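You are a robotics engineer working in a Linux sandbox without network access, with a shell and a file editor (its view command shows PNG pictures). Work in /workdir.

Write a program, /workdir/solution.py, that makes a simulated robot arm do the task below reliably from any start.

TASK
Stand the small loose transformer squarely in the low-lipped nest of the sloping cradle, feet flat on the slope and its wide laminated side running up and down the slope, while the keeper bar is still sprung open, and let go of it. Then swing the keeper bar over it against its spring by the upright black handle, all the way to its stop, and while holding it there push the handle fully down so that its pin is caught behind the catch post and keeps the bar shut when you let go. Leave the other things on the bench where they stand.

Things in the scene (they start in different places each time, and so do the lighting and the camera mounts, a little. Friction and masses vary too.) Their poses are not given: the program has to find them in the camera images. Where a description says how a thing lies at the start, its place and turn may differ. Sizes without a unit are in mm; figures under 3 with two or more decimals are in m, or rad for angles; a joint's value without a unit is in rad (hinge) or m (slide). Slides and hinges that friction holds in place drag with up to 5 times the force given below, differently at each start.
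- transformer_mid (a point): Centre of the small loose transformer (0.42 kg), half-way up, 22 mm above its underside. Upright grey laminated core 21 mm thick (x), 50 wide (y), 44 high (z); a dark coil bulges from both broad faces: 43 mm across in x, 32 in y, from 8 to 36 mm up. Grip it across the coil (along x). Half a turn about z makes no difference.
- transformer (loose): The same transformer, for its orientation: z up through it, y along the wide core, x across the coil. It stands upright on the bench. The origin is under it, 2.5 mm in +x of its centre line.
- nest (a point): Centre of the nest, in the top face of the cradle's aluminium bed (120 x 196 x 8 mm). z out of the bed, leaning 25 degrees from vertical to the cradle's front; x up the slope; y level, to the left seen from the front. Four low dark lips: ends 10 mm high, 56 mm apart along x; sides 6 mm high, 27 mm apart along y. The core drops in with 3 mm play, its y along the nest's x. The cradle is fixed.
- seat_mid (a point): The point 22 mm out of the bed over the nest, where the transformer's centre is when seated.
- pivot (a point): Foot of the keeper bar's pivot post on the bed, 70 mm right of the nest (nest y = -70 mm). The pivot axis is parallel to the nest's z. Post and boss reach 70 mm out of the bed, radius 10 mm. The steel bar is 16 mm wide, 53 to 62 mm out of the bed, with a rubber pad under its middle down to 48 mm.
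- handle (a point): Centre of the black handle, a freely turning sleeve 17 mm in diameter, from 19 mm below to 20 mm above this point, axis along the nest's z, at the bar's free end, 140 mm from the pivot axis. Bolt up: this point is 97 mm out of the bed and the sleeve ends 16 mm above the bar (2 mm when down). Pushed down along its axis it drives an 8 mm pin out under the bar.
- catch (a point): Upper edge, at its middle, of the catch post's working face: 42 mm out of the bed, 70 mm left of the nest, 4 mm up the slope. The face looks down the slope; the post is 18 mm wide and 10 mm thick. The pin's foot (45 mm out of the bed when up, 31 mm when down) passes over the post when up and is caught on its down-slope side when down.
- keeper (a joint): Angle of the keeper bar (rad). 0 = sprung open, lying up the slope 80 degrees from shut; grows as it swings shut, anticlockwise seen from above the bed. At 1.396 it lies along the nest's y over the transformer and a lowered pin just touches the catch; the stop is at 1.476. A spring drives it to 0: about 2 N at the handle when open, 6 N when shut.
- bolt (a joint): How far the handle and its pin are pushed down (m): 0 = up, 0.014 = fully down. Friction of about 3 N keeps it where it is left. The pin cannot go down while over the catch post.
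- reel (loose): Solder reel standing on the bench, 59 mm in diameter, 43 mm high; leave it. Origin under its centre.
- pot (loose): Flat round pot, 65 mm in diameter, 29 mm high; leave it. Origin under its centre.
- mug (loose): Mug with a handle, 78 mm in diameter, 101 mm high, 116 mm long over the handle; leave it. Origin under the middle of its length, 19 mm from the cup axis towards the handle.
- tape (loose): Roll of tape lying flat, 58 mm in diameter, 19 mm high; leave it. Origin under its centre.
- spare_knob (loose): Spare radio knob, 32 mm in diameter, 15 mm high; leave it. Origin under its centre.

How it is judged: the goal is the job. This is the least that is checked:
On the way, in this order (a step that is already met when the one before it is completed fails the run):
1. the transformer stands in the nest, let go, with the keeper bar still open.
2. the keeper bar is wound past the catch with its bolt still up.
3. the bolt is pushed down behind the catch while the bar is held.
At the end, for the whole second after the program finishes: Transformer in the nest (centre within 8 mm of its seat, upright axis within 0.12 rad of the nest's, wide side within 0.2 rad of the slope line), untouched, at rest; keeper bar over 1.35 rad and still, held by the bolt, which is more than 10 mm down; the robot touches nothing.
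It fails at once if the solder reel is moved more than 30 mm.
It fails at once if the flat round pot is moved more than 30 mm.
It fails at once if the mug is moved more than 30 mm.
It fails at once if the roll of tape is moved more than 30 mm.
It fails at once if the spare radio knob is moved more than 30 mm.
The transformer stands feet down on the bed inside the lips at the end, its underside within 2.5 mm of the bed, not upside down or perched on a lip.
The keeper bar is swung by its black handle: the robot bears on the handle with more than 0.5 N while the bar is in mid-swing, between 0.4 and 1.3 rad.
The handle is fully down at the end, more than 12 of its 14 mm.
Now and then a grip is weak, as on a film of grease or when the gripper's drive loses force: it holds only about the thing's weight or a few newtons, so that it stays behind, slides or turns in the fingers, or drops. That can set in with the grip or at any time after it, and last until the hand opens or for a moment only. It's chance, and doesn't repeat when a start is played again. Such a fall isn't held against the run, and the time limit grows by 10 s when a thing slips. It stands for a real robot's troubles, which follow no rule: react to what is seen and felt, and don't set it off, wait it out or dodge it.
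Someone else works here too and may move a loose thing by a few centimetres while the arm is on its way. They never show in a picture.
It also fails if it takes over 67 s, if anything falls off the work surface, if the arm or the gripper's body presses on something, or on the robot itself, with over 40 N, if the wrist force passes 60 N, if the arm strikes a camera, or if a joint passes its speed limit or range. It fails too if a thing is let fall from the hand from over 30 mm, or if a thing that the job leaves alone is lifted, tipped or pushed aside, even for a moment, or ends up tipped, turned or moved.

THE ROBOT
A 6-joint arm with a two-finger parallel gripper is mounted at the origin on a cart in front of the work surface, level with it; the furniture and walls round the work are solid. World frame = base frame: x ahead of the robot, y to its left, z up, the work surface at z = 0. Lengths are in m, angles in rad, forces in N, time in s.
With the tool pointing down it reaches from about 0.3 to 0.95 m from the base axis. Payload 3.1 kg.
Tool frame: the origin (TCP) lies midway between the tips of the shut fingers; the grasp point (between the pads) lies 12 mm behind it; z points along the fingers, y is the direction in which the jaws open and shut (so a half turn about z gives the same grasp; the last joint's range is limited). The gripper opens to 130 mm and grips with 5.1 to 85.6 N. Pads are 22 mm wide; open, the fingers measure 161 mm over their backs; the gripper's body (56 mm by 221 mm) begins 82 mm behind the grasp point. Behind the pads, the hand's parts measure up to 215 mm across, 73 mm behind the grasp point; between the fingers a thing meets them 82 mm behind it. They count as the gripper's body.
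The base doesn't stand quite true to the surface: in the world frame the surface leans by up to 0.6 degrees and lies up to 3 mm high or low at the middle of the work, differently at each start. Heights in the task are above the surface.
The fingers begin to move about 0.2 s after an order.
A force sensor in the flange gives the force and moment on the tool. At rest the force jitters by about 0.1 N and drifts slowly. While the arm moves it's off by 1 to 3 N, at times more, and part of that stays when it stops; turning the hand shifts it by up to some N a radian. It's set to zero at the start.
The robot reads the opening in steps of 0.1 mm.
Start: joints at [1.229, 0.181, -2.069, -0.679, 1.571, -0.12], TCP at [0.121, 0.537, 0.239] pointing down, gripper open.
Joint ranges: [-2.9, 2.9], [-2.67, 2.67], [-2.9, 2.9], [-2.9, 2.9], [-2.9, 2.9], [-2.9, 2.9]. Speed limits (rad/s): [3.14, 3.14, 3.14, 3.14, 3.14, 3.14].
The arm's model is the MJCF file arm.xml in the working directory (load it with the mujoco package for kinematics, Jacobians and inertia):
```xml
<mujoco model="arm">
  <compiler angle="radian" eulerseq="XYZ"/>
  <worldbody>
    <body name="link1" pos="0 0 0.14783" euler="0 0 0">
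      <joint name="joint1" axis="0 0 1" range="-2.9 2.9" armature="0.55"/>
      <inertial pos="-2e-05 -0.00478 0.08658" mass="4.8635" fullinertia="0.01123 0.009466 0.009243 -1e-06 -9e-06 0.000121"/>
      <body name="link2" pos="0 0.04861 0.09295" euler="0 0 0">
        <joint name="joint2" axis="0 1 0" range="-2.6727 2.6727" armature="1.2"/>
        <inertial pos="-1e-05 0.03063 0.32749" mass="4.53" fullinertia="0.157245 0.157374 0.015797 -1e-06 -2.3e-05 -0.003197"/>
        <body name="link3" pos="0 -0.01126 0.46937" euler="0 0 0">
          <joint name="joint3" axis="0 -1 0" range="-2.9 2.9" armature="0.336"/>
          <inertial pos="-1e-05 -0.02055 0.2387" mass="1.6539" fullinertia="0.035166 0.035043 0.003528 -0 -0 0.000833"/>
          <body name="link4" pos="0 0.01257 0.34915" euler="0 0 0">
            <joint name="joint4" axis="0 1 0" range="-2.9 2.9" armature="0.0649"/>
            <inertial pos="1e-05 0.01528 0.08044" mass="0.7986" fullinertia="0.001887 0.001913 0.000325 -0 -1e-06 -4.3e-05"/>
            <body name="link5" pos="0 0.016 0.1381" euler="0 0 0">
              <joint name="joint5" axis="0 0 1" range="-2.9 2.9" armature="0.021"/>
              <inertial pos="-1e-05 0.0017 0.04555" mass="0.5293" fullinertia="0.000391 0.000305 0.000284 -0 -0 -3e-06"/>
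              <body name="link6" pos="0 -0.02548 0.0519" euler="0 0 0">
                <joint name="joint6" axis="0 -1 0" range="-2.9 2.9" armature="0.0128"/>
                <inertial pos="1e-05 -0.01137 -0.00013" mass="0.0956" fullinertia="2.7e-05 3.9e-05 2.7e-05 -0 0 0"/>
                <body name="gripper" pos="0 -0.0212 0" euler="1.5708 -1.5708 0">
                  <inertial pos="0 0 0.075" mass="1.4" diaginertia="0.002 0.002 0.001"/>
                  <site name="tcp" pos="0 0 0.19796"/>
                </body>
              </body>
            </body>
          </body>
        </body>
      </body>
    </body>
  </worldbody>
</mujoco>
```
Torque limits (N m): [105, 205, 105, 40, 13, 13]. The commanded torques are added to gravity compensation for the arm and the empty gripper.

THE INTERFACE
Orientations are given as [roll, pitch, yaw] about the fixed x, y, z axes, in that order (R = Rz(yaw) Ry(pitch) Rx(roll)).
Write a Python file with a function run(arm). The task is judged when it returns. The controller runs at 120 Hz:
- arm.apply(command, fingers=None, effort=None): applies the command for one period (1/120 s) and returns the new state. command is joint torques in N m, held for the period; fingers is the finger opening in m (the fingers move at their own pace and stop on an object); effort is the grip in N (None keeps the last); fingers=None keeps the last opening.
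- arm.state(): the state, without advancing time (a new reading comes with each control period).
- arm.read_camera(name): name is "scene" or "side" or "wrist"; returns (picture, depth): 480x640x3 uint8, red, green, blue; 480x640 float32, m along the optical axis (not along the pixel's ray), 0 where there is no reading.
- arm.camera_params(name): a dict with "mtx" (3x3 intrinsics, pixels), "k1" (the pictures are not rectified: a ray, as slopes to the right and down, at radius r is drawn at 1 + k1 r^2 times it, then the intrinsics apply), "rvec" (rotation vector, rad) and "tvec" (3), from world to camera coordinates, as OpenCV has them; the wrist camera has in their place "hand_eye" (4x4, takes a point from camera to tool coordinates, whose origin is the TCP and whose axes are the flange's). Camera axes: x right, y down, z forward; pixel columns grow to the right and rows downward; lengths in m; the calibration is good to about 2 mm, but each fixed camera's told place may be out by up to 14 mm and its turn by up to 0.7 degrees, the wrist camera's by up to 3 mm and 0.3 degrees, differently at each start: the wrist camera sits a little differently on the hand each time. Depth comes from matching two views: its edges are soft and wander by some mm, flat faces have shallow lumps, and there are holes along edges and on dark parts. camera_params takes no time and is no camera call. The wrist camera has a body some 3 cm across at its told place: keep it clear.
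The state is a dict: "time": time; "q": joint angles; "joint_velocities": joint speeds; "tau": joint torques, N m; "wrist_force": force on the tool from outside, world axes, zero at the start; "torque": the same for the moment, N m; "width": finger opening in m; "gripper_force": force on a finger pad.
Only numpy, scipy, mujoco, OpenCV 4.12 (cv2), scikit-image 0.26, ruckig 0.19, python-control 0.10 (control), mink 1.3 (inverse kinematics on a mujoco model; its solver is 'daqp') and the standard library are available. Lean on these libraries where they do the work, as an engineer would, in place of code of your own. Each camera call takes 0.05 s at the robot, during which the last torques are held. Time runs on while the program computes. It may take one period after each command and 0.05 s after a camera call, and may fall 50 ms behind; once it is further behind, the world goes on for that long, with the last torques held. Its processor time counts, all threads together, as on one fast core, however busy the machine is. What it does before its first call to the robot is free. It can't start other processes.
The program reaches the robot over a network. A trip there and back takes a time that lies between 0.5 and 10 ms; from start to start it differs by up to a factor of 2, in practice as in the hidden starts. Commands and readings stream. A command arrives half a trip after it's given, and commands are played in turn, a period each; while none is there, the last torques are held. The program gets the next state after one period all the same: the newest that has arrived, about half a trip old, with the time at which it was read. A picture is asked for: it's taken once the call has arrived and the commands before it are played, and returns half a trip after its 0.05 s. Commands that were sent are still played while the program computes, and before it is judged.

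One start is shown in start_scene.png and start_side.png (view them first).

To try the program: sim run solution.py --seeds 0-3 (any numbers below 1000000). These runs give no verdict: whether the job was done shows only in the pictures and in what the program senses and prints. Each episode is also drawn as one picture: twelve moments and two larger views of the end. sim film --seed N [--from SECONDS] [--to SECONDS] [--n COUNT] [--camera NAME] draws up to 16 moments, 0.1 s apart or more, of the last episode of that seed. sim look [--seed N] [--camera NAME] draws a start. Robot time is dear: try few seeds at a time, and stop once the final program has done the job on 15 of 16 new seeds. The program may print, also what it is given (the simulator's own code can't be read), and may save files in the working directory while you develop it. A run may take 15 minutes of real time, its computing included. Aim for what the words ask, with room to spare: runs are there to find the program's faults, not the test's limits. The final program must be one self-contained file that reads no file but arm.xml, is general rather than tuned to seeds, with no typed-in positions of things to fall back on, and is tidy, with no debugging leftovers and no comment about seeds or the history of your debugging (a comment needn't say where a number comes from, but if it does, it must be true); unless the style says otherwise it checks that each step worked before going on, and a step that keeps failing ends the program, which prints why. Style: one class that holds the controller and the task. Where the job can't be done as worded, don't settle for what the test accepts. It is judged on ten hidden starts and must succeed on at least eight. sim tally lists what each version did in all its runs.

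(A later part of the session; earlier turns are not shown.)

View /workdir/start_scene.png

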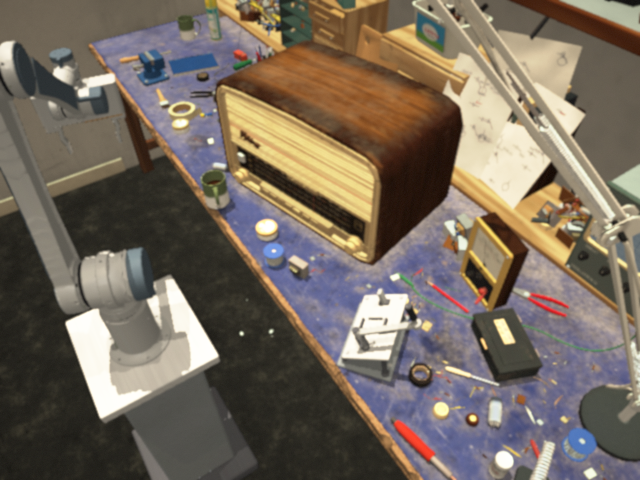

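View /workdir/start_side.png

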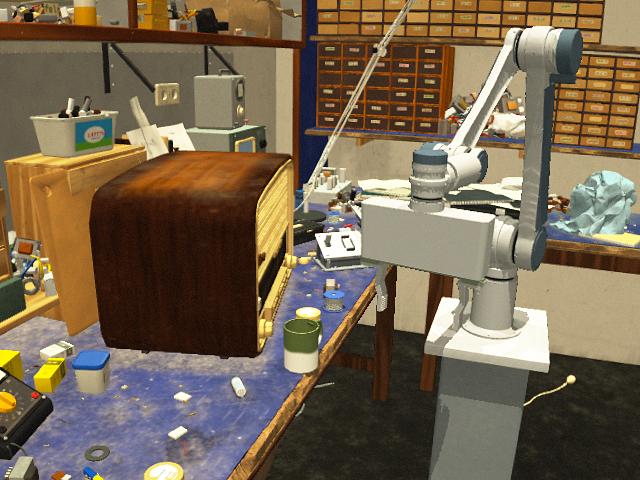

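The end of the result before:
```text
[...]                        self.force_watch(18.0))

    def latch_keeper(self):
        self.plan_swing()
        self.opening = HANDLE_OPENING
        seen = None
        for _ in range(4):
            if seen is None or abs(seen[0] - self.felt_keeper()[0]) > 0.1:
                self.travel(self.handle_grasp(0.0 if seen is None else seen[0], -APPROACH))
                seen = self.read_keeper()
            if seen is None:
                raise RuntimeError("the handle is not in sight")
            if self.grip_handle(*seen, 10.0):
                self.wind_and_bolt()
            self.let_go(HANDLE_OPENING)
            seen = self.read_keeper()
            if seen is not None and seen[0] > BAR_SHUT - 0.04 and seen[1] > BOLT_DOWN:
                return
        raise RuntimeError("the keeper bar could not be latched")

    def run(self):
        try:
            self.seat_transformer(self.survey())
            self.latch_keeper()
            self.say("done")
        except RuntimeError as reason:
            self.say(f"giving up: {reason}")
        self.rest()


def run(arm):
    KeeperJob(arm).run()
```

```bash
cd /workdir && sed -n 1,420p solution.py
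```

```bash
cd /workdir && sed -n 421,830p solution.py
```

```bash
cd /workdir && sed -n '831,$p' solution.py; cat dev/ed.py; cat dev/fault_h.py; cat dev/fault.py
```

```text
"""Seat the small transformer in the cradle's nest and latch the keeper bar over it.

Poses are 4x4 matrices in the world frame unless their name says otherwise; lengths are in m.
"""
import itertools
from types import SimpleNamespace

import cv2
import mink
import mujoco
import numpy as np
import ruckig
from scipy import ndimage
from scipy.interpolate import BSpline
from scipy.optimize import least_squares
from scipy.spatial import cKDTree
from scipy.spatial.transform import Rotation

MM = 1e-3
DT = 1 / 120
X, Y, Z = np.eye(3)

# Servo: gains per unit of inertia, plain extra gains for the light wrist, and joint friction.
KP, KD, KI = 500.0, 33.0, 3.0
WRIST_KP = np.array([0, 0, 0, 50, 25, 15.0])
WRIST_KD = np.array([0, 0, 0, 1.0, 0.5, 0])
INTEGRAL_LIMIT = np.array([4, 4, 4, 2, 1.5, 0.3])
DRY_FRICTION = np.array([1.9, 4.7, 3.44, 1.2, 0.29, 0.286])
VISCOUS_FRICTION = np.array([2.1, 2.2, 1.53, 0.67, 0.65, 0.59])
JOINT_SPEED = np.array([1.2, 1.0, 1.2, 1.6, 1.6, 2.0])
JOINT_MARGIN = 0.06

# Hand, in the tool frame. Boxes are (centre, half size).
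GRASP_DEPTH = 12 * MM
FINGER_PARTS = np.array([[(0, 6, -15), (11, 6, 15)], [(0, 8, -58), (11, 8, 28)]]) * MM  # from a pad
HAND_BOXES = np.array([[(0, 0, -142), (28, 110.5, 57)], [(0, 0, -250), (40, 40, 52)]]) * MM
CAMERA_HALF = np.full(3, 20 * MM)
FULL_OPENING = 130 * MM
EFFORT, FULL_EFFORT = 55.0, 85.0
APPROACH = 55 * MM              # how far short of a grip the hand stops to look
LIFT = 45 * MM                  # how far the transformer is raised before it is carried
HOVER = 28 * MM                 # how far above its place the transformer is brought
ROOMY, TIGHT = 16 * MM, 8 * MM  # clearance that is ample, and the least that will do
REGRIP_COST = 2.5               # what a plan is charged for setting the transformer down on the way

# Transformer, about its centre.
CORE = np.array([10.5, 25, 22]) * MM
COIL = np.array([21.5, 16, 14]) * MM
COIL_SEEN = np.array([19, 15, 12.5]) * MM   # the coil without its solder tags
WIDTHS = 2 * np.maximum(CORE, COIL)
WEIGHT = 0.42 * 9.81
GOOD_FIT, SURE_FIT = 0.85, 0.92 # share of its pixels that must agree with the fitted shape

# Cradle, in the nest's frame.
SLOPE = np.radians(25)
SEAT_HEIGHT = 22 * MM
LIPS = np.array([[(31, 0, 5), (3, 14, 5)], [(-31, 0, 5), (3, 14, 5)],
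                 [(0, 15.5, 3), (20, 2, 3)], [(0, -15.5, 3), (20, 2, 3)]]) * MM
POSTS = np.array([[(9, 70, 21), (5, 9, 21)], [(5, 70, 3), (15, 9, 3)],
                  [(0, -70, 35), (12, 12, 35)]]) * MM
PIVOT = np.array([0, -70, 0]) * MM
BAR_LENGTH = 140 * MM
BAR_SHUT, BAR_STOP = 1.396, 1.476
HANDLE_GRIP_HEIGHT, HANDLE_TOP = 100 * MM, 117 * MM
HANDLE_WIDTH, HANDLE_OPENING = 17 * MM, 50 * MM
BOLT_TRAVEL, BOLT_DOWN = 14 * MM, 13 * MM


def frame(rotation=np.eye(3), position=(0, 0, 0)):
    pose = np.eye(4)
    pose[:3, :3], pose[:3, 3] = rotation, position
    return pose


def shift(vector):
    return frame(position=vector)


def turn(vector):
    return frame(Rotation.from_rotvec(vector).as_matrix())


def axes(z, x, position):
    """Pose with the given z axis and its x axis as near to `x` as can be."""
    z = z / np.linalg.norm(z)
    x = x - z * (x @ z)
    x = x / np.linalg.norm(x)
    return frame(np.column_stack([x, np.cross(z, x), z]), position)


def nudge(pose, x):
    """Move a pose by six small numbers, each worth about a millimetre at the transformer's edge."""
    return pose @ frame(cv2.Rodrigues(x[3:] / 25)[0], x[:3] * MM)


def to_world(pose, points):
    return points @ pose[:3, :3].T + pose[:3, 3]


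def to_local(pose, points):
    return (points - pose[:3, 3]) @ pose[:3, :3]


def angle_between(a, b):
    """Angle of the turn that takes pose a to pose b."""
    return np.arccos(np.clip((np.sum(a[:3, :3] * b[:3, :3]) - 1) / 2, -1, 1))


def box_distance(points, half):
    """Signed distance from a box about the origin."""
    x, y, z = (np.abs(points) - half).T
    outside = np.sqrt(np.maximum(x, 0) ** 2 + np.maximum(y, 0) ** 2 + np.maximum(z, 0) ** 2)
    return outside + np.minimum(np.maximum(np.maximum(x, y), z), 0)


def boxes_distance(points, boxes):
    return np.min([box_distance(points - centre, half) for centre, half in boxes], axis=0)


def corners(centre, half):
    return centre + half * np.array(list(itertools.product((-1, 1), repeat=3)))


def transformer_distance(pose, points):
    local = to_local(pose, points)
    return np.minimum(box_distance(local, CORE), box_distance(local, COIL))


def project(camera, points):
    """Pixel columns and rows of points given in the camera's frame."""
    slopes = points[:, :2] / np.maximum(points[:, 2:], 1e-3)
    bend = 1 + camera.params["k1"] * np.minimum(np.sum(slopes ** 2, axis=1, keepdims=True), 1.5)
    return np.round(slopes * bend * camera.matrix[0, 0] + camera.matrix[:2, 2]).astype(int)


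def thin(points, size):
    """Keep one point for each occupied cube of a grid."""
    keys = np.floor(points / size).astype(np.int64) @ np.array([1, 1 << 16, 1 << 32])
    return points[np.unique(keys, return_index=True)[1]]


def refine_plane(points, centre, normal, tolerances):
    for tolerance in tolerances:
        inliers = points[np.abs((points - centre) @ normal) < tolerance]
        if len(inliers) < 10:
            break
        centre = inliers.mean(axis=0)
        fitted = np.linalg.eigh(np.cov(inliers.T))[1][:, 0]
        normal = fitted * np.sign(fitted @ normal)
    return centre, normal


def square_grip(axis, sign):
    """The hand's attitude in the transformer's frame, with the jaws along one of its axes."""
    along = -X if axis == 2 else -Z
    return axes(along, np.cross(sign * np.eye(3)[axis], along), np.zeros(3))


def crowding(gap):
    """What a plan is charged for leaving only this much clearance."""
    return max(ROOMY - gap, 0) / (5 * MM)


def largest_plane(points, span, tolerance, tries, accept=None):
    """RANSAC for the best supported flat patch of radius `span`; returns its centre and normal."""
    rng = np.random.default_rng(0)
    sample = points[rng.permutation(len(points))[:2000]]
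    first = sample[rng.integers(len(sample), size=tries)]
    best, best_count = None, 0
    for origin, near in zip(first, cKDTree(sample).query_ball_point(first, span)):
        a, b = sample[[near[i] for i in rng.integers(len(near), size=2)]] - origin
        normal = np.cross(a, b)
        if np.linalg.norm(normal) < 0.05 * span ** 2:
            continue
        normal *= np.copysign(1, normal[2]) / np.linalg.norm(normal)
        count = np.sum(np.abs((sample[near] - origin) @ normal) < tolerance)
        if count > best_count and (accept is None or accept(normal)):
            best, best_count = (origin, normal), count
    if best is None:
        return None
    for _ in range(3):
        patch = points[np.linalg.norm(points - best[0], axis=1) < span]
        best = refine_plane(patch, *best, [tolerance])
    return best


def clusters(points, cell):
    """Split points into groups that hang together when seen from above."""
    if not len(points):
        return []
    cells = tuple(((points[:, :2] - points[:, :2].min(axis=0)) / cell).astype(int).T)
    grid = np.zeros([c.max() + 1 for c in cells], bool)
    grid[cells] = True
    labels, count = ndimage.label(grid, np.ones((3, 3)))
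    return [points[labels[cells] == k + 1] for k in range(count)]


class KeeperJob:
    """The arm's controller and the task. A step that cannot be done raises RuntimeError."""

    def __init__(self, arm):
        self.arm = arm
        self.model = mujoco.MjModel.from_xml_path("arm.xml")
        self.model.opt.gravity[:] = 0
        self.data = mujoco.MjData(self.model)
        self.configuration = mink.Configuration(self.model)
        self.tcp_task = mink.FrameTask("tcp", "site", position_cost=1.0, orientation_cost=1.0)
        self.cameras = {name: self.camera_model(name) for name in ("scene", "wrist")}
        self.hand_eye = np.array(self.cameras["wrist"].params["hand_eye"])

        self.state = arm.state()
        self.reference = np.array(self.state["q"])
        self.motor_angles = self.reference.copy()
        self.integral = np.zeros(6)
        self.force = np.zeros(3)        # smoothed wrist force
        self.load = np.zeros(3)         # force the tool has to exert, fed forward
        self.opening, self.effort = FULL_OPENING, EFFORT
        self.gripping = False
        self.weak_time = 0.0            # how long the pads have pressed less than ordered

        self.bench = np.eye(4)
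        self.nest = None
        self.obstacles = np.zeros((0, 3))
        self.bench_points = np.zeros((0, 3))
        self.berth = 35 * MM            # gap kept while travelling; wide until the map is trued
        self.held = None                # the transformer's pose in the tool frame, while carried
        self.tumbled = False            # it has had a fall and may even be upside down
        self.swing_style = None
        self.raised_top = 0.0           # height of the handle's top as seen with the bolt up

    def say(self, text):
        print(f"{self.state['time']:5.1f} s  {text}")

    # ---------------------------------------------------------------- servo

    def send(self, torque):
        self.state = self.arm.apply(torque, fingers=self.opening, effort=self.effort)
        if self.gripping and self.state["gripper_force"] < 0.87 * self.effort:
            self.weak_time += DT
            self.effort = FULL_EFFORT   # answer a slackening grip by squeezing harder
        else:
            self.weak_time = 0.0
        self.force += 0.25 * (self.state["wrist_force"] - self.force)

    def load_torque(self):
        jacobian = np.zeros((3, 6))
        mujoco.mj_jacSite(self.model, self.data, jacobian, None, 0)
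        return jacobian.T @ self.load

    def tick(self, q, velocity=np.zeros(6), acceleration=np.zeros(6)):
        """One period of computed-torque control with friction feed-forward."""
        measured, speed = self.state["q"], self.state["joint_velocities"]
        self.data.qpos[:], self.data.qvel[:] = measured, velocity
        mujoco.mj_forward(self.model, self.data)
        inertia = np.zeros((6, 6))
        mujoco.mj_fullM(self.model, self.data, inertia)
        # Fast feedback uses the integrated motor speed, so that backlash cannot make it chatter.
        play = (self.motor_angles + speed * DT - measured) * (1 - 4 * DT)
        self.motor_angles = measured + np.clip(play, -0.004, 0.004)
        error, lag = q - velocity * DT - self.motor_angles, velocity - speed
        spring = KP * inertia @ error + WRIST_KP * error
        self.integral = np.clip(self.integral + KI * DT * spring, -INTEGRAL_LIMIT, INTEGRAL_LIMIT)
        sense = np.clip((velocity + acceleration * DT) / 0.004 + error / 0.003, -1, 1)
        self.reference = q
        self.send(inertia @ (acceleration + KD * lag) + WRIST_KD * lag + spring + self.integral
                  + 0.9 * DRY_FRICTION * sense + VISCOUS_FRICTION * velocity
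                  + self.data.qfrc_bias + self.load_torque())

    def hold(self, seconds):
        for _ in range(round(seconds / DT)):
            self.tick(self.reference)

    def rest(self):
        """Leave the arm to its joint friction, so that it stays put through a pause."""
        self.data.qpos[:] = self.state["q"]
        mujoco.mj_forward(self.model, self.data)
        self.integral[:] = 0
        for _ in range(2):
            self.send(self.load_torque())

    def follow(self, spline, watch=None):
        """Run along a joint path and come to rest. Returns False if `watch` cut the move short."""
        request, profile = ruckig.InputParameter(1), ruckig.Trajectory(1)
        request.target_position = [spline.t[-1]]
        request.max_velocity, request.max_acceleration, request.max_jerk = [1.0], [3.5], [25.0]
        ruckig.Ruckig(1).calculate(request, profile)
        for t in np.arange(DT, profile.duration + DT, DT):
            (s,), (rate,), (gain,) = profile.at_time(t)
            slope = spline(s, 1)
            self.tick(spline(s), slope * rate, spline(s, 2) * rate ** 2 + slope * gain)
            if watch is not None and watch():
                self.reference = np.array(self.state["q"])
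                self.integral[:] = 0
                self.hold(0.15)
                self.rest()
                return False
        self.hold(0.1)
        self.rest()
        return True

    def force_watch(self, limit, direction=None, memory=np.inf):
        """A watch that trips when the wrist force changes by `limit`, forgetting slow drift."""
        zero = self.force.copy()

        def tripped():
            change = self.force - zero
            zero[:] += change * DT / memory
            along = 0 if direction is None else change @ direction
            size = np.linalg.norm(change)
            return size > limit if direction is None else along > limit or size > limit + 15
        return tripped

    def set_fingers(self, opening):
        """Order a finger opening and wait until the fingers have stopped."""
        self.opening, self.effort, self.gripping = opening, EFFORT, False
        self.hold(0.3)
        for _ in range(20):
            before = self.state["width"]
            self.hold(0.06)
            if abs(self.state["width"] - before) < 0.25 * MM:
                break
        self.gripping = opening == 0
        self.rest()

    # ---------------------------------------------------------------- motion planning

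    def tool_pose(self, q=None):
        self.data.qpos[:] = self.state["q"] if q is None else q
        mujoco.mj_kinematics(self.model, self.data)
        return frame(self.data.site_xmat[0].reshape(3, 3), self.data.site_xpos[0])

    def solve(self, pose, seed=None):
        """Elbow-up joint angles for a tool pose, or None if the arm cannot safely take it."""
        if seed is None:
            bearing = np.arctan2(pose[1, 3], pose[0, 3])
            seed = [bearing, 0.1, -2.3, -0.8, np.pi / 2, bearing - np.arctan2(pose[1, 0], pose[0, 0])]
        q = np.array(seed)
        self.tcp_task.set_target(mink.SE3.from_matrix(pose))
        for _ in range(25):
            self.configuration.update(q)
            step = mink.solve_ik(self.configuration, [self.tcp_task], 1.0, "daqp", 1e-8, limits=[])
            size = np.abs(step).max()
            q += step * min(1.0, 0.4 / (size + 1e-9))
            if size < 2e-3:
                break
        else:
            return None
        q[5] = (q[5] + np.pi) % (2 * np.pi) - np.pi
        wrist = self.configuration.data.body("link4").xpos
        off_base = np.hypot(np.hypot(*wrist[:2]), max(wrist[2] - 0.25, 0)) > 0.15 and wrist[2] > 0.1
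        in_range = np.all(np.abs(q) < self.model.jnt_range[:, 1] - JOINT_MARGIN)
        return q if in_range and off_base and q[2] < 0 and q[4] > 0.3 else None

    def path(self, poses, speed):
        """Joint spline, over time at full speed, along straight lines through the tool poses."""
        joints = [self.reference] + [self.solve(pose) for pose in poses]
        if any(q is None for q in joints):
            return None
        nodes = np.array([np.r_[self.tool_pose(q)[:3, 3], q] for q in joints])
        steps = np.diff(nodes, axis=0)
        spans = np.maximum(np.linalg.norm(steps[:, :3], axis=1) / speed,
                           np.max(np.abs(steps[:, 3:]) / JOINT_SPEED, axis=1))
        times = np.r_[0, np.cumsum(spans + 1e-3)]
        knots = np.r_[0, 0, 0, np.linspace(0, times[-1], int(times[-1] / 0.1) + 2), [times[-1]] * 3]
        controls = []
        for t in np.convolve(knots[1:-1], np.ones(3) / 3, "valid"):
            node = np.array([np.interp(t, times, column) for column in nodes.T])
            controls.append(self.solve(frame(self.tool_pose(node[3:])[:3, :3], node[:3]), node[3:]))
            if controls[-1] is None:
                return None
        spline = BSpline(knots, np.array(controls), 3)
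        stretch = np.max(np.abs(spline(knots, 1)) / (1.3 * JOINT_SPEED))
        return BSpline(knots * max(stretch, 1.0), spline.c, 3)

    @staticmethod
    def finger_boxes(opening):
        return [((centre + Y * opening / 2) * (1, side, 1), half)
                for centre, half in FINGER_PARTS for side in (1, -1)]

    def lowest_point(self, pose, boxes):
        """Height over the bench of the lowest corner of boxes that move with `pose`."""
        return to_local(self.bench, to_world(pose, np.vstack([corners(*box) for box in boxes])))[:, 2].min()

    def clearance(self, pose, opening, obstacles, held=None):
        """Least gap, up to 50 mm, from the hand and what it holds to the obstacles and the bench.

        What is near the fingers is seen from close by, so their gaps count for more.
        """
        fingers, body = self.finger_boxes(opening), [*HAND_BOXES, (self.hand_eye[:3, 3], CAMERA_HALF)]
        gap = min(50 * MM, 3 * self.lowest_point(pose, fingers[:2]), self.lowest_point(pose, body))
        local = to_local(pose, obstacles)
        local = local[(np.abs(local[:, 0]) < 0.14) & (np.abs(local[:, 1]) < 0.165) & (local[:, 2] < 0.1)]
        if len(local) < 3:
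            return gap
        distance = boxes_distance(local, body)
        tips = (np.abs(local[:, 0]) < 0.08) & (local[:, 2] > -0.1)
        distance[tips] = np.minimum(distance[tips], boxes_distance(local[tips], fingers) + 6 * MM)
        if held is not None:
            distance[tips] = np.minimum(distance[tips], transformer_distance(held, local[tips]))
        return min(gap, np.partition(distance, 2)[2])

    def room(self, poses, opening, obstacles):
        """Least clearance over several tool poses; zero if one is too tight or out of reach."""
        gap = np.inf
        for pose in poses:
            gap = min(gap, self.clearance(pose, opening, obstacles))
            if gap < TIGHT:
                return 0.0
        return gap if all(self.solve(pose) is not None for pose in poses) else 0.0

    def route(self, goal, speed):
        """A path to `goal` that keeps clear of all that was seen, raised or drawn back if need be."""
        start = self.tool_pose(self.reference)
        opening = self.state["width"] if self.held is not None else self.opening
        ends = [self.clearance(pose, opening, self.obstacles, self.held) for pose in (start, goal)]
        best, best_slack = None, -8 * MM
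        for rise, back in ((0, 0), (30, 0), (30, 25), (60, 0), (60, 30), (60, 60), (120, 30),
                           (120, 80), (200, 80)):
            vias = []
            if rise:
```

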